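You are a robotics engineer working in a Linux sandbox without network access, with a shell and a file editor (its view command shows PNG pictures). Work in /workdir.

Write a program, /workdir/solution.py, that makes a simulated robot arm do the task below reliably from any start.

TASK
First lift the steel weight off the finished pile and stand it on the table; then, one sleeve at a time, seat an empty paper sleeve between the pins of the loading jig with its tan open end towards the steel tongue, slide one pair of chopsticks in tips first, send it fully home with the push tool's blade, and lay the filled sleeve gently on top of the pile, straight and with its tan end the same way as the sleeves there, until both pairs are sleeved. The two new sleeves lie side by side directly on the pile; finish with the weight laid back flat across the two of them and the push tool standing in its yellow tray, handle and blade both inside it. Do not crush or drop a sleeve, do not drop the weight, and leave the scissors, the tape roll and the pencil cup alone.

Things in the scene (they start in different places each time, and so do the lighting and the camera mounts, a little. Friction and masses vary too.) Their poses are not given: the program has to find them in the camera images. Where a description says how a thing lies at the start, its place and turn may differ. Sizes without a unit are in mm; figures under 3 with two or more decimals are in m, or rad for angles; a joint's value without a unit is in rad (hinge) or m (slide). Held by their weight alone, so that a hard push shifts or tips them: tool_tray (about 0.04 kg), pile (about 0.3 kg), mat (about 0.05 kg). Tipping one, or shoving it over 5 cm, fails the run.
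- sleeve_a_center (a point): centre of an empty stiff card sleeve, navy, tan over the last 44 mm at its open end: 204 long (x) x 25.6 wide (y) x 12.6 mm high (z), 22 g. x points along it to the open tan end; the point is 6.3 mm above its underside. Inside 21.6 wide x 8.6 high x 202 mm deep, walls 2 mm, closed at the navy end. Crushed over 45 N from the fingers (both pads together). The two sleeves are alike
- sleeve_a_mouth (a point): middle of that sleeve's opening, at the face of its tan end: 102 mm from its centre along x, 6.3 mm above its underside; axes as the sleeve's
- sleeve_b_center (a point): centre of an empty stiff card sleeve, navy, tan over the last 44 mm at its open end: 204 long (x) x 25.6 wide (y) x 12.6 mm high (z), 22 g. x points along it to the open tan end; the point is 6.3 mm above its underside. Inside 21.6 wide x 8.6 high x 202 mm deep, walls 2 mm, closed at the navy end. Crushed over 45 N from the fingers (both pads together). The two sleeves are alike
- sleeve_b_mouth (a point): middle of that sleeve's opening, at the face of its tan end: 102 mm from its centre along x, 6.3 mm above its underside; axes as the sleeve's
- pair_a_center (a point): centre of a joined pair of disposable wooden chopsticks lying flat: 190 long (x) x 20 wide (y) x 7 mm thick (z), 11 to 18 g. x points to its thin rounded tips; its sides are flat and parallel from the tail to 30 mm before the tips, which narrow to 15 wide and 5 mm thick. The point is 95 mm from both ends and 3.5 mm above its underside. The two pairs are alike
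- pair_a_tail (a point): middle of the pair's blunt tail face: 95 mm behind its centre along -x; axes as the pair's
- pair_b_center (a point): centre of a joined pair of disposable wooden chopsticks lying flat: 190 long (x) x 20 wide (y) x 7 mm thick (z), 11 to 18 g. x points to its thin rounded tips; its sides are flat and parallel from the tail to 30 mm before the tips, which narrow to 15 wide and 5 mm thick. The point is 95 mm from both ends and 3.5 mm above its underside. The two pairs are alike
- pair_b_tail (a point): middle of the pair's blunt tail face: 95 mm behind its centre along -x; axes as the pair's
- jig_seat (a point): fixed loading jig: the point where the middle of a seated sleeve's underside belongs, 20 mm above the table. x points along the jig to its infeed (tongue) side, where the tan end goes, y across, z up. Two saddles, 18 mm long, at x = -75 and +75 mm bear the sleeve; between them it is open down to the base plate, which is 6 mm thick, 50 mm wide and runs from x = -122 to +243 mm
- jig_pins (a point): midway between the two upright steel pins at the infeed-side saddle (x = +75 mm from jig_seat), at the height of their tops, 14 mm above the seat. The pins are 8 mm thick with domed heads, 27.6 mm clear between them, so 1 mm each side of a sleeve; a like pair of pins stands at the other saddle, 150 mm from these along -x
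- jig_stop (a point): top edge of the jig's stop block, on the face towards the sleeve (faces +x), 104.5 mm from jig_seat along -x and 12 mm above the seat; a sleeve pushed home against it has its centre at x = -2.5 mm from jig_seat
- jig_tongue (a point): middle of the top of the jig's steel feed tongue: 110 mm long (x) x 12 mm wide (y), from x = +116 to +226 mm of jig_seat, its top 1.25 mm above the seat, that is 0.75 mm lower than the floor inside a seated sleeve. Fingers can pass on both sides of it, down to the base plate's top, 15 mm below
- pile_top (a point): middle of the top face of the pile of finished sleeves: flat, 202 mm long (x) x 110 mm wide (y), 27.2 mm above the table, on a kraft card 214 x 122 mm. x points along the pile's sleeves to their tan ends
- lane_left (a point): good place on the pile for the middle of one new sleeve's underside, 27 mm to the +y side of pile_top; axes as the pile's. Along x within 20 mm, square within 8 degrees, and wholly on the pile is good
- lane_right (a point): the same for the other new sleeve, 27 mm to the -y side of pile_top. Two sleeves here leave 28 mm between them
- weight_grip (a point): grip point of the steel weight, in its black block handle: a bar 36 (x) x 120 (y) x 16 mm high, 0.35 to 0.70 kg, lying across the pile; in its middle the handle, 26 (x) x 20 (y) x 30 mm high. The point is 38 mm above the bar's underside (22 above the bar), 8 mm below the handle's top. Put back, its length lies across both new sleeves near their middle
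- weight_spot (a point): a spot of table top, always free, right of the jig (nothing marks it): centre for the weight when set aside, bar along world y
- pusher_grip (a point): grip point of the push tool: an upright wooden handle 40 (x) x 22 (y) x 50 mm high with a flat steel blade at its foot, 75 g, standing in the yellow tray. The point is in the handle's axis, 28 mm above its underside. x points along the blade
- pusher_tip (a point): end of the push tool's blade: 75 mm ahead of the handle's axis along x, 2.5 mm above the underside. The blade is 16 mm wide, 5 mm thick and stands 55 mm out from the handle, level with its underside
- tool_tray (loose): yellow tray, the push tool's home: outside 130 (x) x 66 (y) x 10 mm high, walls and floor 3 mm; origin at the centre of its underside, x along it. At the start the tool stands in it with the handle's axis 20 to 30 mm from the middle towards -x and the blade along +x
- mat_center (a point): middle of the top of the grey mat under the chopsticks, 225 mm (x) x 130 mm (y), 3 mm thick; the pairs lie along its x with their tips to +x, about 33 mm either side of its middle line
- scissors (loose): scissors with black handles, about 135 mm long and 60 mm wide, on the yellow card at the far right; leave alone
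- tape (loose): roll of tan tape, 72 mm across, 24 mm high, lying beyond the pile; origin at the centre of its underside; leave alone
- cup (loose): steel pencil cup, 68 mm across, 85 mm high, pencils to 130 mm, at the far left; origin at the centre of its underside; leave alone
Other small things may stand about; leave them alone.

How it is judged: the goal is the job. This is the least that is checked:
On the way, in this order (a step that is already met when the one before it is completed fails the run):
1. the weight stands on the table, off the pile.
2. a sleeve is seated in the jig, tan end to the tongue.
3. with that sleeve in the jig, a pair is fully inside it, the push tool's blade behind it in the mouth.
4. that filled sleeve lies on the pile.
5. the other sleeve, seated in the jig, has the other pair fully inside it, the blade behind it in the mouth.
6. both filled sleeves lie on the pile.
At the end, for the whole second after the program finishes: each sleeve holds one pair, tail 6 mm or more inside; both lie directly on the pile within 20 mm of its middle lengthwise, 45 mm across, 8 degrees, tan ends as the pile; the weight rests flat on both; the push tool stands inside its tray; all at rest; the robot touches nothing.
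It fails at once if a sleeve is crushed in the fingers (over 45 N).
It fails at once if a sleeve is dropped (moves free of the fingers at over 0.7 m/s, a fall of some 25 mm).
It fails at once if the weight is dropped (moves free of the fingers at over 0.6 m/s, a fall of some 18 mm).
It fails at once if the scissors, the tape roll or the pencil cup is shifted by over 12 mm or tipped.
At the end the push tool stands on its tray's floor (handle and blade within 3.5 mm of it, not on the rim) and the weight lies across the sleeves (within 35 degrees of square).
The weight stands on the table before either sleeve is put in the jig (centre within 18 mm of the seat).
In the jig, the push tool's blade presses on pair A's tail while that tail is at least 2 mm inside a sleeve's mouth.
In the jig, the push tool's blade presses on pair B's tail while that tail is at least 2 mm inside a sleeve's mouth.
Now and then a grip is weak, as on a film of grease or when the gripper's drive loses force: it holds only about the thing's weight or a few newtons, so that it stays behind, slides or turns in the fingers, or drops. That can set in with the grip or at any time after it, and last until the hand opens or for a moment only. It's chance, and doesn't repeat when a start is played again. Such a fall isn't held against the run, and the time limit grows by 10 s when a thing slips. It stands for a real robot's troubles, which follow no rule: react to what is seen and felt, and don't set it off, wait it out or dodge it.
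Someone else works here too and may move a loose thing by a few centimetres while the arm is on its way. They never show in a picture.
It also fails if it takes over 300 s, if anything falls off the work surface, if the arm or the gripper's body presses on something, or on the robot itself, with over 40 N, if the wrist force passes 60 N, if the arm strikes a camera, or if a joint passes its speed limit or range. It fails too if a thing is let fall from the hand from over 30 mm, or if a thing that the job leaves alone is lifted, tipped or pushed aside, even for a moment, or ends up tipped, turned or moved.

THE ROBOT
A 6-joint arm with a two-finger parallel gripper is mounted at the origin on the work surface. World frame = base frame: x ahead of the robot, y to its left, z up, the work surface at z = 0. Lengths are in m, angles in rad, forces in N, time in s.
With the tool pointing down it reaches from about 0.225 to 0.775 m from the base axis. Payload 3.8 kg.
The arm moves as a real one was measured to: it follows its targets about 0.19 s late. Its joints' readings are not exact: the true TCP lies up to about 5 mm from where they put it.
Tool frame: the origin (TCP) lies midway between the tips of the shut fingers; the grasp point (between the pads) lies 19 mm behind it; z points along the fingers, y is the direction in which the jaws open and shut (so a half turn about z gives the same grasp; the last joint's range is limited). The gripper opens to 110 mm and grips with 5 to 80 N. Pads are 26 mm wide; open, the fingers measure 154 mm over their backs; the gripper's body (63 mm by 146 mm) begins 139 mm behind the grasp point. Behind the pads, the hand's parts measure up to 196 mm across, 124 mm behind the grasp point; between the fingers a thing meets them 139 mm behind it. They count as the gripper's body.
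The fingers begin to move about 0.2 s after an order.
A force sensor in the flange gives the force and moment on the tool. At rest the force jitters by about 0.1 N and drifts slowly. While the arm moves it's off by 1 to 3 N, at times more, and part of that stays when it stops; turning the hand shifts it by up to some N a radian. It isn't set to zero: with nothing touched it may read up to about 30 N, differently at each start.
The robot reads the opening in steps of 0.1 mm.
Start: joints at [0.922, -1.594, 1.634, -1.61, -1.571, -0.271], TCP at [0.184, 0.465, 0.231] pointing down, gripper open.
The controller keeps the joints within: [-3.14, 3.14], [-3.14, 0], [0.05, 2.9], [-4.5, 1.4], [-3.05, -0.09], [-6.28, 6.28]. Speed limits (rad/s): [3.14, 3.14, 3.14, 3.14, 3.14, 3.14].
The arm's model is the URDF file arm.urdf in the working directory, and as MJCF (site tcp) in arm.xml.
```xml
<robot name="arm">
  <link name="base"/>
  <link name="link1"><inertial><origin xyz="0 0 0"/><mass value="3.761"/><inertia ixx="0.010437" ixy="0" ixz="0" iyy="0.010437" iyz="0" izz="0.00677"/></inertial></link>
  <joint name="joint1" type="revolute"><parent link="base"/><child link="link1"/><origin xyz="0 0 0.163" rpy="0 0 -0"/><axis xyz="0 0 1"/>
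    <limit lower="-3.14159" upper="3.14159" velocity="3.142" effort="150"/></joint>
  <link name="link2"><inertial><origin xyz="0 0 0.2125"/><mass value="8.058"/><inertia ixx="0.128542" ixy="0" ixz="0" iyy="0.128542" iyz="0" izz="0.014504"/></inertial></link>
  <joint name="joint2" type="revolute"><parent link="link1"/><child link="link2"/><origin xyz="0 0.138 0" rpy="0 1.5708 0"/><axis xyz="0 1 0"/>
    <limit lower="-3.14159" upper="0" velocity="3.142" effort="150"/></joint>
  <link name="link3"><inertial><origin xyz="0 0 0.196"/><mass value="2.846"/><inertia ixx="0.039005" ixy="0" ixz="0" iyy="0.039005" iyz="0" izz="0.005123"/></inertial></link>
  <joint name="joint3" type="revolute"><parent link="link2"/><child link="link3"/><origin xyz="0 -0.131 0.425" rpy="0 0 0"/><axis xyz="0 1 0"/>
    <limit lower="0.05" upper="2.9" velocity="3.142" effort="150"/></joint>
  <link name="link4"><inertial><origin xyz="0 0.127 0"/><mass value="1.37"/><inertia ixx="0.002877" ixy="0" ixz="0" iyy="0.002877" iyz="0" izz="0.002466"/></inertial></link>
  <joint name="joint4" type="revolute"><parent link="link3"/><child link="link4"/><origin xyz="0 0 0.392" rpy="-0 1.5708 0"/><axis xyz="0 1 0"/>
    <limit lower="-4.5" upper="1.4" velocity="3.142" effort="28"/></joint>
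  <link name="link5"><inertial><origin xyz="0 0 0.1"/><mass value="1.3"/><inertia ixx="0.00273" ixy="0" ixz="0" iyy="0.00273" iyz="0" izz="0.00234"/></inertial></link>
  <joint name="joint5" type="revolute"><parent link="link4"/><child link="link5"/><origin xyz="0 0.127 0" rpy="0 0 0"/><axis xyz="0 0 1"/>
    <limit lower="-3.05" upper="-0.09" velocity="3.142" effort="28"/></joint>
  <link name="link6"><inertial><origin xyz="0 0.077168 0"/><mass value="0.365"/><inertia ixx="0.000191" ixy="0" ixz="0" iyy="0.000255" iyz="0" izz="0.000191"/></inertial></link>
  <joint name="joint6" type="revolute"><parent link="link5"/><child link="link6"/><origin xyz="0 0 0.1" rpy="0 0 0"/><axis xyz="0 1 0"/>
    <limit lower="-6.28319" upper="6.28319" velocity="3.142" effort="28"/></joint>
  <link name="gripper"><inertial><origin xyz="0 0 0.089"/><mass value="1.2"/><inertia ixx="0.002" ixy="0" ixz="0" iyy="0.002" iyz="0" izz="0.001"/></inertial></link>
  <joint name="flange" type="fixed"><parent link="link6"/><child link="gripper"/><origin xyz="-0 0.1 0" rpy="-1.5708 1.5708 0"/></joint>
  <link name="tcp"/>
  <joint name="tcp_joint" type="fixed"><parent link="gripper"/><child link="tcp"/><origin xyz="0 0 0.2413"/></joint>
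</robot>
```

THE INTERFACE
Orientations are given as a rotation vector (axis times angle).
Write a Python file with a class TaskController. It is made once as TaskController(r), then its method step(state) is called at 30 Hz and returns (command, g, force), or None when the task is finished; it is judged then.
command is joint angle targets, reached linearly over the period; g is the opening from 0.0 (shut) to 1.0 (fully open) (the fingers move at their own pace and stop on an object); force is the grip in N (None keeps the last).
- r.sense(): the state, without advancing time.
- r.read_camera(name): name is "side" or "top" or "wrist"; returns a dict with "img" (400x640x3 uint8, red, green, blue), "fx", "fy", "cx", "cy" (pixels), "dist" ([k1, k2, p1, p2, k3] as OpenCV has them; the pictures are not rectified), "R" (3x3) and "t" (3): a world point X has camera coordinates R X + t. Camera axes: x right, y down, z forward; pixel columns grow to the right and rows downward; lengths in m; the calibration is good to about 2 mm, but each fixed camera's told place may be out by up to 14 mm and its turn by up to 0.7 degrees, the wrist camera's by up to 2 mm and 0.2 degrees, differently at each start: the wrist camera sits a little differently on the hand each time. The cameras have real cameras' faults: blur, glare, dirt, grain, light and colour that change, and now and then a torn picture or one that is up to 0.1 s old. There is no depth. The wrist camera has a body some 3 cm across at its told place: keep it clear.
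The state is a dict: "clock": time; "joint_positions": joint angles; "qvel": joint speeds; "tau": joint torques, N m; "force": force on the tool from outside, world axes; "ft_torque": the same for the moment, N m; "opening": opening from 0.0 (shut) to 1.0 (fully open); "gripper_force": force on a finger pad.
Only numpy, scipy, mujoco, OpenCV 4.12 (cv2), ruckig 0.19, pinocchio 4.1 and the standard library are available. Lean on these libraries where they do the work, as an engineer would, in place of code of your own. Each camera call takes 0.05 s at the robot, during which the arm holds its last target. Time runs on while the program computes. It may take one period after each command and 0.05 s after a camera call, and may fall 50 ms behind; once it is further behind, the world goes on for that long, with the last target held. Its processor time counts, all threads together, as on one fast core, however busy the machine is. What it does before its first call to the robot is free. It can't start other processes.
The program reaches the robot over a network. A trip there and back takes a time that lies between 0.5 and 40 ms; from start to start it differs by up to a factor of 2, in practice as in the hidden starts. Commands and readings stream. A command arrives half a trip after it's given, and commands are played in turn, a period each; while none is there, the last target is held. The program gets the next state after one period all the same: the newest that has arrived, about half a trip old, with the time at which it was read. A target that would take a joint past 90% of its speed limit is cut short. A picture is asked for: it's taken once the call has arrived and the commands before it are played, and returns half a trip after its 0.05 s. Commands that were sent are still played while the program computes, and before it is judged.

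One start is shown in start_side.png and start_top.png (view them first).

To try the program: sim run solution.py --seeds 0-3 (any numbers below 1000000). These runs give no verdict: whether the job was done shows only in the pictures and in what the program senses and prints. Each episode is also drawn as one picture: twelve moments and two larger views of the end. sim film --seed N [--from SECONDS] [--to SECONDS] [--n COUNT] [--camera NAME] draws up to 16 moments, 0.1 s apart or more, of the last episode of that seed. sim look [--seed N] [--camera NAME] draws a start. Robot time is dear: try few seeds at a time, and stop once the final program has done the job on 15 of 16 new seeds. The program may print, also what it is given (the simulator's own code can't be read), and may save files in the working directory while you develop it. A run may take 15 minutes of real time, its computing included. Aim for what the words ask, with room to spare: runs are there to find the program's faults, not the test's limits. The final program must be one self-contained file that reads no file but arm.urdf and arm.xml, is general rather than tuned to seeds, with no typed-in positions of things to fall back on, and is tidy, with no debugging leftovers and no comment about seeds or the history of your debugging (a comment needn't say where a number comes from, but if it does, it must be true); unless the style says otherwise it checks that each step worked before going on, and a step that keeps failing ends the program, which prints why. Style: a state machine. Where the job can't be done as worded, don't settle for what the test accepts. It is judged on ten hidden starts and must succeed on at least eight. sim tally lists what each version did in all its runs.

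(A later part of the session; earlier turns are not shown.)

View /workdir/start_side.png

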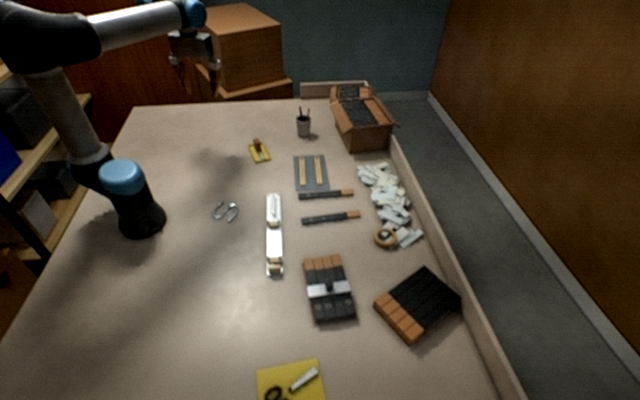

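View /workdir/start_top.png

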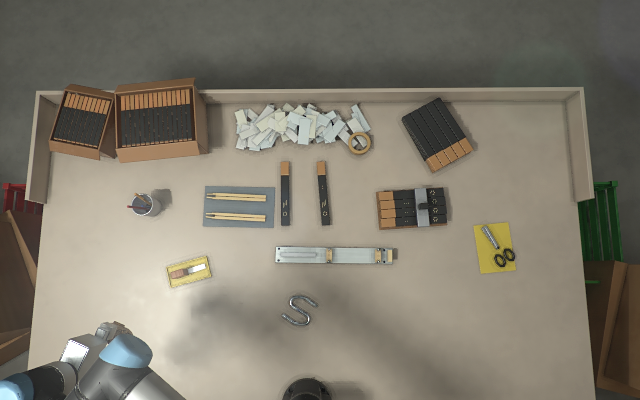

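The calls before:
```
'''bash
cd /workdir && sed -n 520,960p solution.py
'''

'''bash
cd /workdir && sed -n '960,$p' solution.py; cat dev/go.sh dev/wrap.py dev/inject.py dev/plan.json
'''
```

```text
        if zero is None:
            zero = yield from self.rest_force()
        direction = T[:3, 3] - self.target[:3]
        direction /= max(np.linalg.norm(direction), 1e-9)
        targets, contact = self.path(T, speed), None
        for target in targets + targets[-1:] * 6:
            self.aim(target)
            yield from self.tick()
            push = (zero - self.state["force"]) @ direction
            if push < limit:
                contact = None
                continue
            confirmed = contact is not None or push > 2 * limit
            contact = self.hand[:3, 3].copy() if contact is None else contact
            if confirmed:
                self.aim([*contact, self.target[3]])
                return contact
        return None

    def touch_down(self, z, margin=3 * MM):
        """Lowers the hand onto something expected at hand height z. Returns the height found."""
        if self.target[2] > z + margin + 1 * MM:
            contact = yield from self.guarded(self.at_height(z + margin), 0.025, 4.0)
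            if contact is not None:
                yield from self.move(self.at_height(contact[2] + 2 * MM))
        contact = yield from self.guarded(self.at_height(z - 3 * margin), 0.006, 1.5)
        if contact is None:
            raise StepFailed("nothing was felt where the hand should have touched down")
        return contact[2]

    def close_on(self, width, force):
        """Shuts the fingers, slowly over the last stretch so that they don't strike the thing."""
        self.grip_force = force
        for gap in np.arange(width + 5 * MM, width - 6 * MM, -0.03 * PERIOD):
            self.gap = gap
            yield from self.tick()
        yield from self.set_fingers(0.0)

    def set_fingers(self, gap):
        """Moves the fingers and waits until they have stopped."""
        self.held_opening, self.gap = None, gap
        yield from self.wait(0.25)
        openings = []
        while len(openings) < 4 or (np.ptp(openings[-4:]) > 0.3 * MM and len(openings) < 90):
            openings.append(self.opening)
            yield from self.tick()


# ---------------------------------------------------------------- the job

MAT_TOP = 3 * MM
TRAY_FLOOR = 3 * MM
SEAT = 20 * MM
TONGUE_TOP = SEAT + 1.25 * MM
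BORE_MIDDLE = SEAT + 6.3 * MM
PILE_TOP = 27.2 * MM
SLEEVE_HEIGHT = 12.6 * MM
STACK_TOP = PILE_TOP + SLEEVE_HEIGHT
SLEEVE_HALF = 102 * MM
SLEEVE_HOME = -2.5 * MM       # jig x of the centre of a sleeve lying against the stop
PAIR_HALF = 95 * MM
TAIL_HOME = 87.5 * MM         # jig x of the tail of a pair that is fully home
HAND_FEED = 84 * MM           # how deep the fingers can feed a pair while clear of the mouth
BLADE_TIP = 75 * MM
TOOL_HOME = pose(-27 * MM, 0, TRAY_FLOOR)  # in the tray's frame
TOOL_CARRY = 18 * MM          # just over the tray's rim: a tool that slips can't topple
TOOL_SPEED = 0.12
JIG_END = 250 * MM            # jig x just beyond its base plate
LANES = (27 * MM, -27 * MM)
CLEAR = 46 * MM               # above the jig, the pile with its new sleeves and the tape roll
HIGH = CLEAR + 20 * MM        # the same for a load that may hang askew
PAD_SQUEEZE = 2.4 * MM        # the opening reads about this much less than the width gripped
OVER_PENCILS = 145 * MM
MAX_FAILURES = 4              # of any one state


@dataclass(frozen=True, eq=False)
class Kind:
    """How a kind of thing looks and is held."""
    name: str
    shapes: tuple              # as seen on the table, and on the pile if that differs
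    hand: np.ndarray           # the gripping hand's pose in the thing's frame
    top: float
    width: float
    force: float
    ledge: float = 0.0         # height on the thing at which lowered fingertips come to rest
    nose: float = 0.0          # x of the end that goes into a sleeve
    view_gap: float = 75 * MM  # opening with which the camera sees past the fingers
    set_back: float = 35 * MM  # how far behind the grip the hand hovers to see all of it


SLEEVES = Kind("sleeve", (SLEEVE, SLEEVE_PRINT), pose(z=1.5 * MM),
               top=SLEEVE_HEIGHT, width=25.6 * MM, force=14.0)
PAIRS = Kind("pair", (PAIR,), pose(-7 * MM, 0, 0.8 * MM, np.pi),
             top=7 * MM, width=20 * MM, force=22.0, nose=PAIR_HALF)
WEIGHT = Kind("weight", (WEIGHT_ON_TABLE, WEIGHT_ON_PILE), pose(z=25 * MM),
              top=46 * MM, width=20 * MM, force=75.0, ledge=16 * MM)
# The pencil cup may stand just behind the tool's tray, so the hand stays narrow and forward there.
PUSHER = Kind("push tool", (TOOL,), pose(3 * MM, 0, 12 * MM, np.pi),
              top=50 * MM, width=22 * MM, force=70.0, nose=BLADE_TIP, view_gap=46 * MM, set_back=0.0)


@dataclass(eq=False)
class Thing:
    kind: Kind
    pose: np.ndarray       # where it was last seen or put
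    rest: np.ndarray       # a free, flat place where it can be set down
    print_up: bool = True  # a sleeve that fell may have turned over


class State(Enum):
    SURVEY = auto()
    LIFT_WEIGHT = auto()
    PARK_WEIGHT = auto()
    MEASURE_JIG = auto()
    PICK_SLEEVE = auto()
    SEAT_SLEEVE = auto()
    PICK_PAIR = auto()
    INSERT_PAIR = auto()
    PICK_TOOL = auto()
    PUSH_HOME = auto()
    RETURN_TOOL = auto()
    STACK_SLEEVE = auto()
    INSPECT_PILE = auto()
    FETCH_WEIGHT = auto()
    REPLACE_WEIGHT = auto()
    RETREAT = auto()
    RECOVER = auto()
    DONE = auto()


# Where the job resumes after RECOVER, if not with the state that failed.
RESUME = {State.PARK_WEIGHT: State.LIFT_WEIGHT,
          State.SEAT_SLEEVE: State.MEASURE_JIG,
          State.INSERT_PAIR: State.PICK_PAIR,
          State.PUSH_HOME: State.PICK_TOOL,
          State.RETURN_TOOL: State.PICK_TOOL,
          State.STACK_SLEEVE: State.PICK_SLEEVE,
          State.REPLACE_WEIGHT: State.INSPECT_PILE}


class TaskController:
    """Each state is a generator method of the same name, which returns the next state.

    Poses of things are in the world as the wrist camera sees it, with z counted from the table.
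    """

    def __init__(self, r):
        self.robot = r
        self.arm = Arm()
        self.machine = self.run()
        self.failures = dict.fromkeys(State, 0)
        self.resume = None
        self.floor = 0.0        # the hand's height reading with its fingertips on the table, hereabouts
        self.jig_floor = 0.0    # the same at the jig
        self.jaw_sightings = []
        self.jig = self.pile = self.tray = self.weight = self.tool = None
        self.sleeves, self.pairs, self.stacked = [], [], []  # the first of each is being worked on
        self.filled = False     # the pair is in the sleeve,
        self.pushed = False     # and has been sent home
        self.seated_view = None
        self.held = None        # the thing in the fingers,
        self.in_hand = None     # and its pose in the hand's frame
        self.astray = None      # a thing that isn't where it should be,
        self.lost_at = None     # and where it was last

    def step(self, state):
        self.arm.update(state)
        try:
            next(self.machine)
        except StopIteration:
            return None
        return self.arm.command()

    def run(self):
        state = State.SURVEY
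        while state is not State.DONE:
            self.say(state.name)
            try:
                state = yield from getattr(self, state.name.lower())()
            except StepFailed as failure:
                self.failures[state] += 1
                self.say(f"{state.name} failed: {failure}")
                if self.failures[state] > MAX_FAILURES:
                    self.say(f"giving up: {state.name} keeps failing")
                    return
                if state is not State.RECOVER:
                    self.resume = RESUME.get(state, state)
                state = State.RECOVER
        self.say("the job is done")

    def say(self, text):
        print(f"{self.arm.state['clock']:6.1f} s  {text}")

    def note(self, *a):
        pass

    # ------------------------------------------------------------ where things are

    @property
    def hand(self):
        return pose(z=-self.floor) @ self.arm.hand

    def to_arm(self, hand):
        return pose(z=self.floor) @ hand

    @property
    def jaws(self):
        """The middle of the jaws in the hand's frame, as the camera sees it."""
        y, yaw = np.median(self.jaw_sightings or [(0.0, 0.0)], axis=0)
        return pose(y=y, yaw=yaw)

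    def in_jaws(self, kind, x, z):
        return self.jaws @ pose(x, 0, z, yaw_of(kind.hand))

    def along_jig(self, T):
        """Whether pose T lies on the jig's seat or tongue, in line with it."""
        x, y, z = between(self.jig, T)[:3, 3]
        return -0.02 < x < 0.33 and abs(y) < 6 * MM and z > 14 * MM and \
            abs(np.sin(yaw_of(T) - yaw_of(self.jig))) < 0.09

    def over_pile(self, T):
        return bool(footprint(self.pile, 101 * MM, 55 * MM)(*T[:2, 3]))

    def depth_in_sleeve(self, thing):
        """How far the thing's nose is inside the seated sleeve; negative if it isn't."""
        if not (thing.kind.nose and self.along_jig(thing.pose)):
            return -np.inf
        return SLEEVE_HALF - between(self.jig, thing.pose @ pose(thing.kind.nose))[0, 3]

    def others(self, thing):
        return [other for other in self.sleeves + self.pairs + self.stacked
                if other.kind is thing.kind and other is not thing]

    def lookalikes(self, thing):
        """Footprints of what could be mistaken for the thing: its twin, and the pile's own sleeves."""
        twins = [footprint(other.pose, 90 * MM, min(abs(between(other.pose, thing.pose)[1, 3]) / 2, 30 * MM))
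                 for other in self.others(thing)]
        return twins + [footprint(self.pile @ pose(y=y * MM), 25 * MM, 4 * MM)
                        for y in (-42, -14, 14, 42) if thing.kind is SLEEVES]

    # ------------------------------------------------------------ seeing

    def photograph(self, camera):
        return Picture([self.robot.read_camera(camera) for _ in range(3)])

    def look(self):
        """A wrist picture, taken at rest, with the hand masked and heights counted from the table."""
        yield from self.arm.settle()
        picture = self.photograph("wrist")
        picture.t = picture.t + picture.R[:, 2] * self.floor
        picture.eye[2] -= self.floor
        hand, inner = self.hand, self.arm.opening / MM / 2
        for side in (-1, 1):
            for section in FINGER_SECTIONS:
                points = [(x, side * (inner + y), z) for x in (-13, 13) for y, z in section]
                picture.hide(apply(hand, MM * np.array(points)))
        picture.hidden[GRIPPER_ROW:] = 1
        return picture

    def cover(self, picture, kind, T, margin=3):
        for solid in kind.shapes[0].solid:
            picture.hide(apply(T, solid), margin)

    def find(self, picture, shape, guess, span=50 * MM, turn=25 * DEG, avoid=(), headings=(0.0,), least=0.3):
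        """The level pose of the shape near the guess, at its height; None if it doesn't match."""
        T, score, support = max((locate(picture, shape, guess @ pose(yaw=yaw), span, turn, avoid)
                                 for yaw in headings), key=lambda match: match[1] + match[2])
        self.note(picture, shape, T, score, support)
        return T if score > least and support > 0.4 else None

    def find_thing(self, picture, thing, span=50 * MM, turn=25 * DEG):
        headings = (0.0,)
        if self.along_jig(thing.pose):
            span, turn = min(span, 12 * MM), min(turn, 4 * DEG)
            if thing.kind.nose:
                self.cover(picture, SLEEVES, self.sleeves[0].pose)
        elif thing.kind is PAIRS:  # from afar its two ends look much alike
            headings = (0.0, np.pi)
        elif not thing.print_up and self.over_pile(thing.pose):
            return thing.pose      # nothing of it stands out: it was felt to touch down there
        shape = thing.kind.shapes[-1 if self.over_pile(thing.pose) else 0]
        return self.find(picture, shape, thing.pose, span, turn, self.lookalikes(thing), headings)

    def measure_held(self, picture, span=8 * MM):
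        """Checks the held thing and updates its pose in the hand.

        The jaws centre and square whatever they hold. The sleeve, with the sharpest edges, shows
        best where that puts it in the picture.
        """
        kind = self.held.kind
        T = self.find(picture, kind.shapes[0], level(self.hand @ self.in_hand), span, 0.0)
        if T is None:
            raise StepFailed(f"the {kind.name} isn't lying level in the fingers")
        seen = between(level(self.hand), T)
        self.note("held", seen)
        shift = between(self.in_hand, seen)
        if abs(shift[0, 3]) > 11 * MM or abs(shift[1, 3]) > 4 * MM or abs(yaw_of(shift)) > 3 * DEG:
            raise StepFailed(f"the {kind.name} has shifted in the fingers")
        if kind is SLEEVES:
            self.jaw_sightings.append((seen[1, 3], yaw_of(seen)))
            _, score, support = locate(picture, SLEEVE_PRINT, T, 4 * MM, 0.0)
            self.note("print", score, support)
            self.held.print_up = score > 0.3 and support > 0.7
        self.in_hand = self.in_jaws(kind, seen[0, 3], self.in_hand[2, 3])

    def find_pile(self):
        """Looks at the pile from towards its tan end, past whatever is held."""
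        view = self.pile @ pose(55 * MM)
        if self.held:
            yield from self.carry(level(view, STACK_TOP + self.grip_depth() + 3 * MM))
        else:
            yield from self.go(level(view, STACK_TOP + 25 * MM))
        picture = yield from self.look()
        if self.held:
            self.cover(picture, self.held.kind, self.hand @ self.in_hand)
        T = self.find(picture, PILE, self.pile)
        if T is None:
            raise StepFailed("the pile can't be found")
        for sleeve in self.stacked:
            sleeve.pose = T @ between(self.pile, sleeve.pose)
        self.pile = T
        return picture

    def find_tray(self, picture):
        T = self.find(picture, TRAY, self.tray)
        if T is None:
            raise StepFailed("the tray can't be found")
        self.tray = T

    def spot_stray(self, picture, thing):
        """The rough pose and the shape of a stray thing: near where it was lost, or else further off."""
        kind = thing.kind
        if kind is SLEEVES:
            picture.hide(apply(self.pile, corners(-107, 107, -58, 58, 0, 27.2)))
        elif kind.nose and self.sleeves and self.along_jig(self.sleeves[0].pose):
            self.cover(picture, SLEEVES, self.sleeves[0].pose)
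        for other in self.others(thing):
            self.cover(picture, kind, other.pose, margin=6)
        guesses = [(shape, level(self.lost_at, z)) for z in (3 * MM, 24 * MM)
                   for shape in (kind.shapes if kind is WEIGHT else kind.shapes[:1])]
        matches = [(*search(picture, shape, T, 40 * MM, 25 * DEG), shape) for shape, T in guesses]
        if max(score for _, score, _ in matches) < 0.45 or self.failures[State.RECOVER] % 2:
            matches += [(*search_widely(picture, shape, T, 0.12), shape) for shape, T in guesses]
        T, score, shape = max(matches, key=lambda match: match[1])
        self.note(picture, shape, T, score, 0)
        if score < 0.3:
            raise StepFailed(f"the {kind.name} can't be found")
        if kind is WEIGHT and np.cos(yaw_of(T) - yaw_of(self.pile)) < 0:
            T = T @ pose(yaw=np.pi)
        return T, shape

    def track_down(self, thing):
        """Finds a stray thing. Returns its pose in space, tilt included."""
        kind = thing.kind
        yield from self.arm.rise(self.floor + OVER_PENCILS)
        self.arm.gap = FULL_OPENING
        above = pose(*self.lost_at[:2, 3], OVER_PENCILS, self.arm.target[3])
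        yield from self.go(above @ pose((70 + 20 * self.failures[State.RECOVER]) * MM))
        picture = yield from self.look()
        if kind is SLEEVES:
            pile = self.find(picture, PILE, self.pile, least=0.45)
            self.pile = self.pile if pile is None else pile
            T, score, support = locate(picture, SLEEVE_PRINT, level(self.pile, PILE_TOP), 65 * MM, 30 * DEG,
                                       self.lookalikes(thing))
            self.note(picture, SLEEVE_PRINT, T, score, support)
            if score > 0.3 and support > 0.88 and self.over_pile(T) and \
                    np.linalg.norm((T - self.lost_at)[:2, 3]) < 60 * MM:
                return T
        T, shape = self.spot_stray(picture, thing)
        height = OVER_PENCILS if kind is PUSHER else kind.top + 55 * MM
        pictures = []
        for x, y in ((15 * MM, -28 * MM), (65 * MM, 28 * MM)):
            yield from self.go(level(T @ kind.hand, height) @ pose(x, y))
            pictures.append((yield from self.look()))
            if kind.nose and self.along_jig(level(T, SEAT)):
                self.cover(pictures[-1], SLEEVES, self.sleeves[0].pose)
        T, support = locate_in_space(pictures, shape, T, (0.0, np.pi) if kind is PAIRS else (0.0,))
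        self.note(pictures[0], shape, T, 0, support)
        self.note(pictures[1], shape, T, 0, support)
        if support < 0.55:
            raise StepFailed(f"how the {kind.name} lies can't be made out")
        self.arm.gap = kind.view_gap
        yield from self.arm.wait(0.4)
        return T

    # ------------------------------------------------------------ handling

    def clearance(self, goal, radius):
        """Height at which a body of this radius clears everything on the hand's way to the goal."""
        way = np.linspace(self.arm.target[:2], goal[:2, 3], 30)
        tops = [thing.pose[2, 3] + thing.kind.top + 10 * MM for thing in (self.weight, self.tool)
                if thing is not self.held
                and np.linalg.norm(way - thing.pose[:2, 3], axis=1).min() < radius + 40 * MM]
        return max([CLEAR, *tops])

    def go(self, hand):
        """Takes the empty hand to a pose."""
        yield from self.arm.travel(self.to_arm(hand), self.floor + self.clearance(hand, 70 * MM) + 5 * MM)

    def hand_for(self, T):
        """The arm's pose that brings the held thing to pose T."""
        return self.to_arm(T @ np.linalg.inv(self.in_hand))

    def carry(self, T, height=None, speed=0.25):
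        """Takes the held thing to pose T, with its underside at the given height on the way."""
        hand = self.hand_for(T)
        if height is None:
            height = self.clearance(hand, SLEEVE_HALF)
        yield from self.arm.travel(hand, self.floor + height - self.in_hand[2, 3], speed)

    def grip_depth(self):
        """How far the held thing could slide down before it left the fingers."""
        return self.held.kind.top - self.held.kind.hand[2, 3]

    def grip_pose(self, thing):
        return level(thing.pose @ thing.kind.hand) @ np.linalg.inv(self.jaws)

    def approach(self, thing):
        """Hovers over the thing, following it until it is seen where it is expected."""
        self.arm.gap = thing.kind.view_gap
        for _ in range(4):
            view = self.grip_pose(thing) @ pose(thing.kind.set_back)
            yield from self.go(level(view, thing.pose[2, 3] + thing.kind.top + 20 * MM))
            picture = yield from self.look()
            T = self.find_thing(picture, thing)
            if T is None:
                break
            change, thing.pose = between(thing.pose, T), T
            if abs(change[1, 3]) < 8 * MM and abs(change[0, 3]) < 20 * MM and abs(yaw_of(change)) < 5 * DEG:
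                return
        self.require(False, thing, "isn't where it was")

    def pick(self, thing, lift):
        """Grips a thing that lies level and raises its underside to the height `lift`."""
        arm, kind = self.arm, thing.kind
        on_jig = self.along_jig(thing.pose)
        if on_jig:
            self.floor = self.jig_floor
        yield from self.approach(thing)
        if thing is not self.weight and not on_jig and not self.over_pile(thing.pose):
```

```text
        if thing is not self.weight and not on_jig and not self.over_pile(thing.pose):
            thing.rest = thing.pose
        hand = self.grip_pose(thing)
        arm.gap = kind.width + 18 * MM
        yield from arm.move(self.to_arm(level(hand, thing.pose[2, 3] + kind.top + 8 * MM)))
        if on_jig or kind is PUSHER:
            if (yield from arm.guarded(self.to_arm(hand), 0.025, 4.0)) is not None:
                raise StepFailed(f"the fingers landed on the {kind.name}")
        else:
            ledge = thing.pose[2, 3] + kind.ledge
            floor = (yield from arm.touch_down(self.floor + ledge)) - ledge
            self.note("floor", floor)
            if floor > max(self.floor + 4.5 * MM, 7 * MM):
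                raise StepFailed(f"the fingers landed on something beside the {kind.name}")
            self.floor = floor
            yield from arm.move(self.to_arm(hand))
        yield from self.grip(thing, kind.force, lift)

    def grip(self, thing, force, lift):
        """Closes the fingers on the thing between them, draws it out of the sleeve if need be, lifts it."""
        arm, kind = self.arm, thing.kind
        yield from arm.close_on(kind.width, force)
        self.note("grip", arm.opening, arm.state["gripper_force"])
        if abs(arm.opening + PAD_SQUEEZE - kind.width) > 3.5 * MM:
            raise StepFailed(f"the fingers closed to {arm.opening / MM:.1f} mm, not on the {kind.name}")
        if arm.state["gripper_force"] < 0.6 * force:
            raise StepFailed(f"the grip on the {kind.name} is weak")
        self.held, arm.held_opening = thing, arm.opening
        arm.least_force = 0.3 * force if kind is PUSHER else 0.0  # sliding, it would stay in the fingers and drag
        seen = between(level(self.hand), level(thing.pose))
        self.in_hand = self.in_jaws(kind, seen[0, 3], seen[2, 3])
        depth = self.depth_in_sleeve(thing)
        if depth > -4 * MM:
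            yield from arm.move(pose(*arm.target) @ pose(depth + 6 * MM, 0, 1 * MM), 0.04)
        yield from arm.rise(self.floor + lift - self.in_hand[2, 3], 0.1)

    def lower(self, z):
        """Lowers the held thing onto a surface at height z. Returns how much too high it touched."""
        expected = self.floor + z - self.in_hand[2, 3]
        if self.arm.target[2] > expected + self.grip_depth() + 4 * MM:
            yield from self.arm.move(self.arm.at_height(expected + self.grip_depth() + 3 * MM), 0.1)
        early = (yield from self.arm.touch_down(expected)) - expected
        self.note("early", early)
        return early

    def put_down(self, z):
        """Lowers the held thing onto a surface at height z and lets go. Returns as `lower` does."""
        early = yield from self.lower(z)
        if early > 3 * MM:  # if it hangs askew, pressing on turns it level in the fingers
            start = self.arm.target[2]
            yield from self.arm.guarded(self.arm.at_height(start - early), 0.01, 5.0)
            early -= start - self.arm.target[2]
        yield from self.release(z)
        return early

    def release(self, z):
        """Lets go of the thing, which rests at height z, and rises clear of it."""
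        thing, self.held = self.held, None
        thing.pose = level(self.hand @ self.in_hand, z)
        yield from self.arm.set_fingers(thing.kind.width + 14 * MM)
        yield from self.arm.rise(self.floor + z + thing.kind.top + 20 * MM)
        self.arm.gap = thing.kind.view_gap

    def confirm(self, thing):
        """Checks that the thing just let go lies where it was put. Returns the picture."""
        yield from self.arm.set_fingers(thing.kind.view_gap)
        picture = yield from self.look()
        T = self.find_thing(picture, thing, 10 * MM, 4 * DEG)
        self.require(T is not None, thing, "isn't where it was put")
        thing.pose = T
        return picture

    def require(self, condition, thing, complaint):
        """Fails the step, with the thing counted as astray, unless the condition holds."""
        if not condition:
            self.astray, self.lost_at = thing, thing.pose
            raise StepFailed(f"the {thing.kind.name} {complaint}")

    def stow_tool(self):
        """Stands the held push tool in its tray, which may have been moved. Returns as `lower` does."""
        height = self.arm.target[2] - self.floor + self.in_hand[2, 3]
        yield from self.carry(level(self.tray @ TOOL_HOME, TOOL_CARRY), max(height, TOOL_CARRY), TOOL_SPEED)
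        picture = yield from self.look()
        self.cover(picture, PUSHER, self.hand @ self.in_hand)
        self.find_tray(picture)
        yield from self.carry(level(self.tray @ TOOL_HOME, TOOL_CARRY), TOOL_CARRY, TOOL_SPEED)
        return (yield from self.put_down(TRAY_FLOOR))

    # ------------------------------------------------------------ the states

    def survey(self):
        """Finds everything roughly: with the top camera, or else from the raised wrist."""
        attempt = self.failures[State.SURVEY]
        if attempt == 0:
            picture = self.photograph("top")
        else:
            yield from self.arm.move(pose(0.36, 0.04 * (attempt - 1), 0.26 + 0.02 * attempt, np.pi))
            picture = yield from self.look()

        def spot(shape, z=0.0, avoid=()):
            T, score = search_widely(picture, shape, pose(np.mean(REACH), 0, z), (0.22, 0.6), avoid)
            self.note(picture, shape, T, score, 1)
            if score < 0.4:
                raise StepFailed(f"the {shape.name} can't be made out")
            return T

        self.jig, self.pile = spot(JIG), spot(PILE)
        taken = [footprint(self.jig @ pose(60 * MM), 185 * MM, 25 * MM), footprint(self.pile, 107 * MM, 61 * MM)]
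        self.tray = spot(TRAY, avoid=taken)
        self.sleeves, self.pairs = [], []
        for things, kind, z in ((self.sleeves, SLEEVES, 0.0), (self.pairs, PAIRS, MAT_TOP)):
            for _ in range(2):
                T = spot(kind.shapes[0], z, taken)
                things.append(Thing(kind, T, T))
                taken.append(footprint(T, 150 * MM, 20 * MM))
        self.tray = max((self.tray, self.tray @ pose(yaw=np.pi)),
                        key=lambda T: search(picture, TOOL, T @ TOOL_HOME, 10 * MM, 8 * DEG)[1])
        self.tool = Thing(PUSHER, self.tray @ TOOL_HOME, self.tray @ TOOL_HOME)
        place = free_spot(picture, (self.jig @ pose(-0.22, 0.03))[:2, 3], taken)
        if place is None:
            raise StepFailed("no free place for the weight can be seen")
        self.weight = Thing(WEIGHT, self.pile @ pose(z=PILE_TOP), pose(*place, 0.0, yaw_of(self.pile)))
        yield
        return State.LIFT_WEIGHT

    def lift_weight(self):
        if self.weight.pose[2, 3] == 0.0 and np.linalg.norm((self.weight.pose - self.weight.rest)[:2, 3]) < 20 * MM:
            yield from self.approach(self.weight)  # a recovery has parked it
            return State.MEASURE_JIG
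        yield from self.pick(self.weight, PILE_TOP + 24 * MM)
        return State.PARK_WEIGHT

    def park_weight(self):
        yield from self.carry(level(self.weight.rest, CLEAR))
        early = yield from self.put_down(0.0)
        self.require(early < 23 * MM, self.weight, "came to rest on something")
        yield from self.confirm(self.weight)
        return State.MEASURE_JIG

    def measure_jig(self):
        """Lines up with the jig, then fits it to views of both its ends from right above its axis."""
        self.arm.gap = FULL_OPENING
        before, pictures = self.jig, []
        for x in (20 * MM, 160 * MM, 20 * MM):
            yield from self.go(self.jig @ pose(x, 0, CLEAR + 5 * MM))
            pictures.append((yield from self.look()))
            T = self.find(pictures[-1], JIG, self.jig, 40 * MM, 4 * DEG)
            if T is None:
                raise StepFailed("the jig can't be found")
            self.jig = T
        self.jig = level(refine(pictures[1:], JIG, self.jig)[0], 0.0)
        self.note("jig", self.jig)
        correction = pose(*(self.jig - before)[:2, 3])  # what the survey was out by
        self.pile, self.tray = correction @ self.pile, correction @ self.tray
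        for thing in (*self.sleeves, *self.pairs, self.tool):
            thing.pose, thing.rest = correction @ thing.pose, correction @ thing.rest
        return State.PICK_SLEEVE

    def pick_sleeve(self):
        yield from self.pick(self.sleeves[0], CLEAR)
        if not self.over_pile(self.hand):
            self.measure_held((yield from self.look()))
        return State.STACK_SLEEVE if self.pushed else State.SEAT_SLEEVE

    def seat_sleeve(self):
        sleeve = self.sleeves[0]
        above = self.jig @ pose(1 * MM, 0, CLEAR)
        yield from self.carry(above)
        self.measure_held((yield from self.look()), 1 * MM)
        yield from self.carry(level(above, CLEAR - 2 * MM))
        yield from self.arm.guarded(self.hand_for(level(above, SEAT + self.grip_depth())), 0.025, 4.0)
        early = yield from self.put_down(SEAT)
        self.jig_floor = self.floor = self.floor + (early if abs(early) < 3 * MM else 0.0)
        self.seated_view = yield from self.confirm(sleeve)
        seen = between(self.jig, sleeve.pose)
        self.note("seated", seen)
        sleeve.pose = self.jig @ pose(1 * MM, seen[1, 3], SEAT, yaw_of(seen))  # the gap at the stop looks like sleeve
        self.require(abs(seen[1, 3]) + 75 * MM * abs(yaw_of(seen)) < 2.5 * MM and abs(seen[0, 3]) < 6 * MM,
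                     sleeve, "isn't down between the pins")
        return State.PICK_TOOL if self.filled else State.PICK_PAIR

    def pick_pair(self):
        if self.depth_in_sleeve(self.pairs[0]) > HAND_FEED - 10 * MM:
            self.filled = True
            return State.PICK_TOOL
        yield from self.pick(self.pairs[0], TONGUE_TOP + 9 * MM)
        self.measure_held((yield from self.look()))
        return State.INSERT_PAIR

    def insert_pair(self):
        """Takes the height from the tongue, then feeds the pair in along the middle of the bore."""
        arm, sleeve, pair = self.arm, self.sleeves[0], self.pairs[0]

        def tips_at(depth, z):
            return level(sleeve.pose @ pose(SLEEVE_HALF - depth + PAIR_HALF, yaw=np.pi), z)

        self.floor = self.jig_floor
        yield from self.carry(tips_at(-9 * MM, TONGUE_TOP + 9 * MM))
        picture = yield from self.look()
        self.measure_held(picture, 1 * MM)
        T = self.find(picture, SLEEVE, sleeve.pose, 5 * MM, 1 * DEG)
        if T is None or not self.along_jig(T):
            raise StepFailed("the sleeve's mouth can't be seen in the jig")
        self.note("mouth one", between(sleeve.pose, T @ pose(SLEEVE_HALF)))
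        if self.failures[State.INSERT_PAIR] == 0:
            T = level(refine([picture, self.seated_view], SLEEVE, T)[0], SEAT)
        self.note("mouth two", between(sleeve.pose, T @ pose(SLEEVE_HALF)))
        sleeve.pose = T
        yield from arm.move(self.hand_for(tips_at(-6 * MM, TONGUE_TOP + 7 * MM)))
        early = yield from self.lower(TONGUE_TOP)
        if early < 3 * MM:
            self.in_hand[2, 3] -= early
            self.jig_floor += min(early, 0.0)  # a load that has slid can only touch too early
            z = BORE_MIDDLE - 3.5 * MM + (0, 0.6, -0.6)[self.failures[State.INSERT_PAIR] % 3] * MM
            yield from arm.move(self.hand_for(tips_at(-6 * MM, z)))
            if (yield from arm.guarded(self.hand_for(tips_at(HAND_FEED, z)), 0.025, 4.0)) is None:
                yield from arm.settle()
                yield from self.release(TONGUE_TOP)
                yield from self.confirm(pair)
                self.require(self.depth_in_sleeve(pair) > HAND_FEED - 10 * MM, pair, "didn't go in")
                self.filled = True
                return State.PICK_TOOL
            yield from arm.move(self.hand_for(tips_at(-6 * MM, z)), 0.04)
            yield from arm.settle()
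        yield from self.release(TONGUE_TOP)  # lying on the tongue levels it for the next try
        raise StepFailed("the pair hangs askew" if early >= 3 * MM else "the pair jammed in the mouth")

    def pick_tool(self):
        yield from self.pick(self.tool, TOOL_CARRY)
        self.measure_held((yield from self.look()))
        return State.RETURN_TOOL if self.pushed else State.PUSH_HOME

    def push_home(self):
        """Takes the blade's height from the tongue, then pushes until the pair is felt to stop."""
        arm, sleeve = self.arm, self.sleeves[0]
        axis = self.jig @ pose(y=between(self.jig, sleeve.pose @ pose(SLEEVE_HALF))[1, 3])

        def blade_at(x, z):
            return axis @ pose(x + BLADE_TIP, 0, z, np.pi)

        start = max(between(self.jig, self.pairs[0].pose @ pose(-PAIR_HALF))[0, 3] + 6 * MM, 150 * MM)
        self.floor = self.jig_floor
        yield from self.carry(blade_at(JIG_END, TONGUE_TOP + 6 * MM), TOOL_CARRY, TOOL_SPEED)
        if (yield from arm.guarded(self.hand_for(blade_at(start, TONGUE_TOP + 6 * MM)), 0.035, 5.0)) is not None:
            yield from arm.move(self.hand_for(blade_at(JIG_END, TONGUE_TOP + 6 * MM)), TOOL_SPEED)
            raise StepFailed("the blade ran into the tongue")
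        early = yield from self.lower(TONGUE_TOP)
        self.in_hand[2, 3] -= early
        z = BORE_MIDDLE - 2.5 * MM
        yield from arm.move(self.hand_for(blade_at(start, z)))
        contact = yield from arm.guarded(self.hand_for(blade_at(SLEEVE_HALF + 4 * MM, z)), 0.035, 5.0)
        if contact is None:
            contact = yield from arm.guarded(self.hand_for(blade_at(TAIL_HOME - 6 * MM, z)), 0.008, 2.5)
        tip = between(self.jig, self.hand @ self.in_hand @ pose(BLADE_TIP))[0, 3]
        self.note("pushed", tip, contact)
        self.pushed = contact is not None and abs(tip - TAIL_HOME) < 4.5 * MM
        if self.pushed:
            sleeve.pose = axis @ pose(SLEEVE_HOME, 0, SEAT)
        yield from arm.move(self.hand_for(blade_at(JIG_END, z)), TOOL_SPEED)
        if not self.pushed:
            raise StepFailed(f"the blade {'met no stop' if contact is None else 'stopped'} "
                             f"{(tip - TAIL_HOME) / MM:.1f} mm from where the tail belongs")
        return State.RETURN_TOOL

    def return_tool(self):
        early = yield from self.stow_tool()
        self.find_tray((yield from self.confirm(self.tool)))
        outline = apply(between(self.tray, self.tool.pose), np.vstack(TOOL.solid))
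        self.note("in tray", np.abs(outline[:, :2]).max(0) * 1e3)
        if early > 5 * MM or (np.abs(outline[:, :2]) > MM * np.array([60, 28])).any():
            raise StepFailed("the push tool isn't standing on the tray's floor")
        return State.PICK_SLEEVE

    def in_lane(self, sleeve):
        seen = between(self.pile, sleeve.pose)
        self.note("lane", seen)
        return abs(seen[0, 3]) < 12 * MM and abs(abs(seen[1, 3]) - LANES[0]) < 9 * MM and \
            abs(yaw_of(seen)) < 4.5 * DEG

    def stack_sleeve(self):
        sleeve = self.sleeves[0]
        yield from self.find_pile()
        lane = max(LANES, key=lambda y: sum(abs(y - between(self.pile, other.pose)[1, 3])
                                            for other in self.stacked))
        yield from self.carry(self.pile @ pose(0, lane, CLEAR))
        early = yield from self.put_down(PILE_TOP)
        yield from self.confirm(sleeve)
        self.require(early < 10 * MM and self.in_lane(sleeve), sleeve, "isn't lying in its lane")
        self.stacked.append(self.sleeves.pop(0))
        del self.pairs[:1]
        if self.sleeves:
            self.filled = self.pushed = False
        return State.PICK_SLEEVE if self.sleeves else State.INSPECT_PILE

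    def inspect_pile(self):
        picture = yield from self.find_pile()
        for sleeve in self.stacked:
            T = self.find_thing(picture, sleeve, 12 * MM, 8 * DEG)
            if T is not None:
                sleeve.pose = T
            if T is None or not self.in_lane(sleeve):
                self.stacked.remove(sleeve)
                self.sleeves.append(sleeve)
                return State.PICK_SLEEVE
        return State.FETCH_WEIGHT

    def fetch_weight(self):
        yield from self.pick(self.weight, STACK_TOP + 24 * MM)
        return State.REPLACE_WEIGHT

    def replace_weight(self):
        yield from self.find_pile()
        middle = np.mean([between(self.pile, sleeve.pose)[:3, 3] for sleeve in self.stacked], axis=0)
        yield from self.carry(self.pile @ pose(*middle[:2], STACK_TOP + 24 * MM))
        early = yield from self.put_down(STACK_TOP)
        yield from self.confirm(self.weight)
        seen = between(self.pile, self.weight.pose)
        self.note("weight", seen)
        self.require(early > -5 * MM and np.linalg.norm(seen[:2, 3] - middle[:2]) < 12 * MM,
                     self.weight, "isn't lying across both sleeves")
        return State.RETREAT

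    def retreat(self):
        yield from self.arm.rise(0.16)
        yield from self.arm.settle()
        return State.DONE

    def recover(self):
        """Empties the hand safely and brings a stray thing back to a flat, known place."""
        arm = self.arm
        if self.held and not arm.held_opening:
            self.astray, self.lost_at, self.held = self.held, self.hand @ self.in_hand, None
        elif self.held and self.held is self.tool and not arm.least_force:
            yield from self.stand_tool()
        elif not self.held and arm.gap == 0.0:
            yield from arm.set_fingers(arm.opening + 14 * MM)
        if not self.held:
            yield from arm.rise(self.floor + STACK_TOP + 20 * MM)
        if self.astray:
            yield from self.retrieve(self.astray)
            self.astray = None
        if self.held and self.held is self.tool:
            yield from self.stow_tool()
        elif self.held:
            yield from self.carry(level(self.held.rest, HIGH), HIGH)
            yield from self.put_down(self.held.rest[2, 3])
        return self.resume

    def stand_tool(self):
        """Lets a weakly held tool slide down between the fingers until it stands, then lets go."""
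        self.astray, self.lost_at, self.held = self.tool, self.hand @ self.in_hand, None
        yield from self.arm.settle()
        yield from self.arm.set_fingers(PUSHER.width + 1 * MM)
        yield from self.arm.set_fingers(PUSHER.width + 14 * MM)

    def retrieve(self, thing):
        """Finds a stray thing, and picks it up as it lies unless it can be picked in the usual way."""
        arm, kind = self.arm, thing.kind
        T = yield from self.track_down(thing)
        if self.along_jig(T) and kind is not PUSHER:
            support = SEAT if kind is SLEEVES else TONGUE_TOP
        elif self.over_pile(T) and (kind is SLEEVES or not self.stacked):
            support = PILE_TOP
        else:
            support = {PAIRS.name: MAT_TOP, PUSHER.name: TRAY_FLOOR}.get(kind.name, 0.0)
        self.note("found", T, tilt_of(T) / DEG, support)
        if kind is SLEEVES and self.pairs and support == 0.0:
            self.pushed = False  # the fall may have shaken its pair out a little
        if abs(T[2, 3] - support) < 5 * MM and tilt_of(T) < 5 * DEG:
            thing.pose = level(T, support)
            return
        middle = T @ pose(kind.hand[0, 3], 0, (kind.top + kind.hand[2, 3]) / 2)
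        thing.pose = level(middle) @ pose(-kind.hand[0, 3], 0, -(kind.top + kind.hand[2, 3]) / 2)
        hand = self.grip_pose(thing)
        arm.gap = kind.width + 26 * MM
        yield from self.go(hand @ pose(z=kind.top + 5 * MM))
        contact = yield from arm.guarded(self.to_arm(hand @ pose(z=-2 * MM)), 0.015, 3.0)
        if contact is not None:
            yield from arm.rise(contact[2] + 1 * MM)
        yield from self.grip(thing, kind.force, CLEAR if kind is PUSHER else HIGH)
#!/bin/bash
# usage: go.sh program seeds
cd /workdir; sim run $1 --seeds $2 | tee /tmp/out.txt | grep -v drawn
python3 - <<'P'
import re,os
for m in re.finditer(r'seed (\d+): (?:ran|stopped).*?log (\S+)',open('/tmp/out.txt').read(),re.S):
    os.rename(m[2],'data/log%s.pkl'%m[1]);os.system('python3 dev/show.py data/log%s.pkl > data/log%s.txt'%(m[1],m[1]))
P
import numpy as np, pickle, os, sys, time, traceback
np.set_printoptions(precision=2,suppress=True,linewidth=200)
exec(compile(open('/workdir/solution.py').read(),'solution.py','exec'))
Base=TaskController
def fmt(a):
    if isinstance(a,np.ndarray) and a.shape==(4,4): return '[%.1f %.1f %.1f | %.2f p%.2f]'%(*(a[:3,3]*1e3),yaw_of(a)/DEG,np.arcsin(a[2,0])/DEG)
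    if isinstance(a,float): return '%.4f'%a
    return str(a)
class TaskController(Base):
    def __init__(s,r):
        super().__init__(r); s.f=None; s.rows=[]; s.last=None
    def put(s,*rec):
        pickle.dump(rec,s.f); s.f.flush()
    def note(s,*a):
        t=s.arm.state['clock']
        if isinstance(a[0],Picture):
            p=a[0]
            if p is not s.last:
                s.last=p; s.put('pic',t,{k:(np.packbits(v) if k=='hidden' else v[:300] if k=='image' else v) for k,v in p.__dict__.items() if k!='linear'},s.hand,s.arm.opening)
            s.put('fit',t,a[1].name,a[2],p.project(apply(a[2],p.outline(a[1],a[2]))),a[3],a[4])
            s.put('txt',t,'   see %s %s %.2f %.2f'%(a[1].name,fmt(a[2]),a[3],a[4]))
        else: s.put('txt',t,'   '+' '.join(map(fmt,a)))
    def say(s,x):
        s.put('txt',s.arm.state['clock'],x)
        if not x.isupper(): super().say(x)
    def step(s,st):
        if s.f is None:
            name='data/r_%d_%d.pkl'%(abs(int(st['force'][0]*1e4)),os.getpid());print('log',name);s.f=open(name,'wb')
        try: c=super().step(st)
        except Exception: traceback.print_exc(file=sys.stdout); c=None
        a=s.arm;s.rows.append(np.r_[st['clock'],a.hand[:3,3],yaw_of(a.hand),a.target,st['force'],st['ft_torque'],a.opening,st['gripper_force']])
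        if len(s.rows)>=10 or c is None: s.put('rows',np.array(s.rows)); s.rows=[]
        return c
import numpy as np, pickle, os, sys, time, traceback
np.set_printoptions(precision=2,suppress=True,linewidth=200)
exec(compile(open('/workdir/solution.py').read(),'solution.py','exec'))
Base=TaskController
def fmt(a):
    if isinstance(a,np.ndarray) and a.shape==(4,4): return '[%.1f %.1f %.1f | %.2f p%.2f]'%(*(a[:3,3]*1e3),yaw_of(a)/DEG,np.arcsin(a[2,0])/DEG)
    if isinstance(a,float): return '%.4f'%a
    return str(a)
class TaskController(Base):
    def __init__(s,r):
        super().__init__(r); s.f=None; s.rows=[]; s.last=None
    def put(s,*rec):
        pickle.dump(rec,s.f); s.f.flush()
    def note(s,*a):
        t=s.arm.state['clock']
        if isinstance(a[0],Picture):
            p=a[0]
            if p is not s.last:
                s.last=p; s.put('pic',t,{k:(np.packbits(v) if k=='hidden' else v[:300] if k=='image' else v) for k,v in p.__dict__.items() if k!='linear'},s.hand,s.arm.opening)
            s.put('fit',t,a[1].name,a[2],p.project(apply(a[2],p.outline(a[1],a[2]))),a[3],a[4])
            s.put('txt',t,'   see %s %s %.2f %.2f'%(a[1].name,fmt(a[2]),a[3],a[4]))
        else: s.put('txt',t,'   '+' '.join(map(fmt,a)))
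    def say(s,x):
        s.put('txt',s.arm.state['clock'],x)
        if not x.isupper(): super().say(x)
    def step(s,st):
        if s.f is None:
            name='data/r_%d_%d.pkl'%(abs(int(st['force'][0]*1e4)),os.getpid());print('log',name);s.f=open(name,'wb')
        try: c=super().step(st)
        except Exception: traceback.print_exc(file=sys.stdout); c=None
        a=s.arm;s.rows.append(np.r_[st['clock'],a.hand[:3,3],yaw_of(a.hand),a.target,st['force'],st['ft_torque'],a.opening,st['gripper_force']])
        if len(s.rows)>=10 or c is None: s.put('rows',np.array(s.rows)); s.rows=[]
        return c


Logged=TaskController
# (state, nth entry, seconds after entry) per start, keyed by a hash of the first force reading
import json
PLAN=json.load(open('/workdir/dev/plan.json'))
class TaskController(Logged):
    def __init__(s,r):
        super().__init__(r); s.cur=None; s.count={}; s.until=-1; s.plan=None
    def say(s,x):
        super().say(x)
        if x.isupper(): s.cur=x; s.t0=s.arm.state['clock']; s.count[x]=s.count.get(x,0)+1
    def step(s,st):
        if s.plan is None:
            k=0
            while True:
                try: os.mkdir('/workdir/data/claim%d'%k); break
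                except FileExistsError: k+=1
            s.plan=PLAN[k%len(PLAN)]; print('plan',s.plan)
        c=super().step(st); t=st['clock']
        if c is None: return c
        if s.plan and s.cur==s.plan[0][0] and s.held and t-s.t0>s.plan[0][1]:
            print('%.1f drop'%t,s.plan.pop(0)); s.until=t+0.25; s.w=s.held.kind.width+(0.0003 if s.held is s.tool else 0.003)
        if not s.plan and s.cur=='STACK_SLEEVE' and s.stacked and os.path.exists('/workdir/dev/short'): return None
        if t<s.until+0.5 and s.held is s.tool and s.tool: st['gripper_force']=0
        if t<s.until: return c[0],s.w/0.11,c[2]
        return c
[[["RETURN_TOOL",0.3],["STACK_SLEEVE",0.4]],
 [["PUSH_HOME",10.0],["STACK_SLEEVE",2.2]],
 [], []]
```

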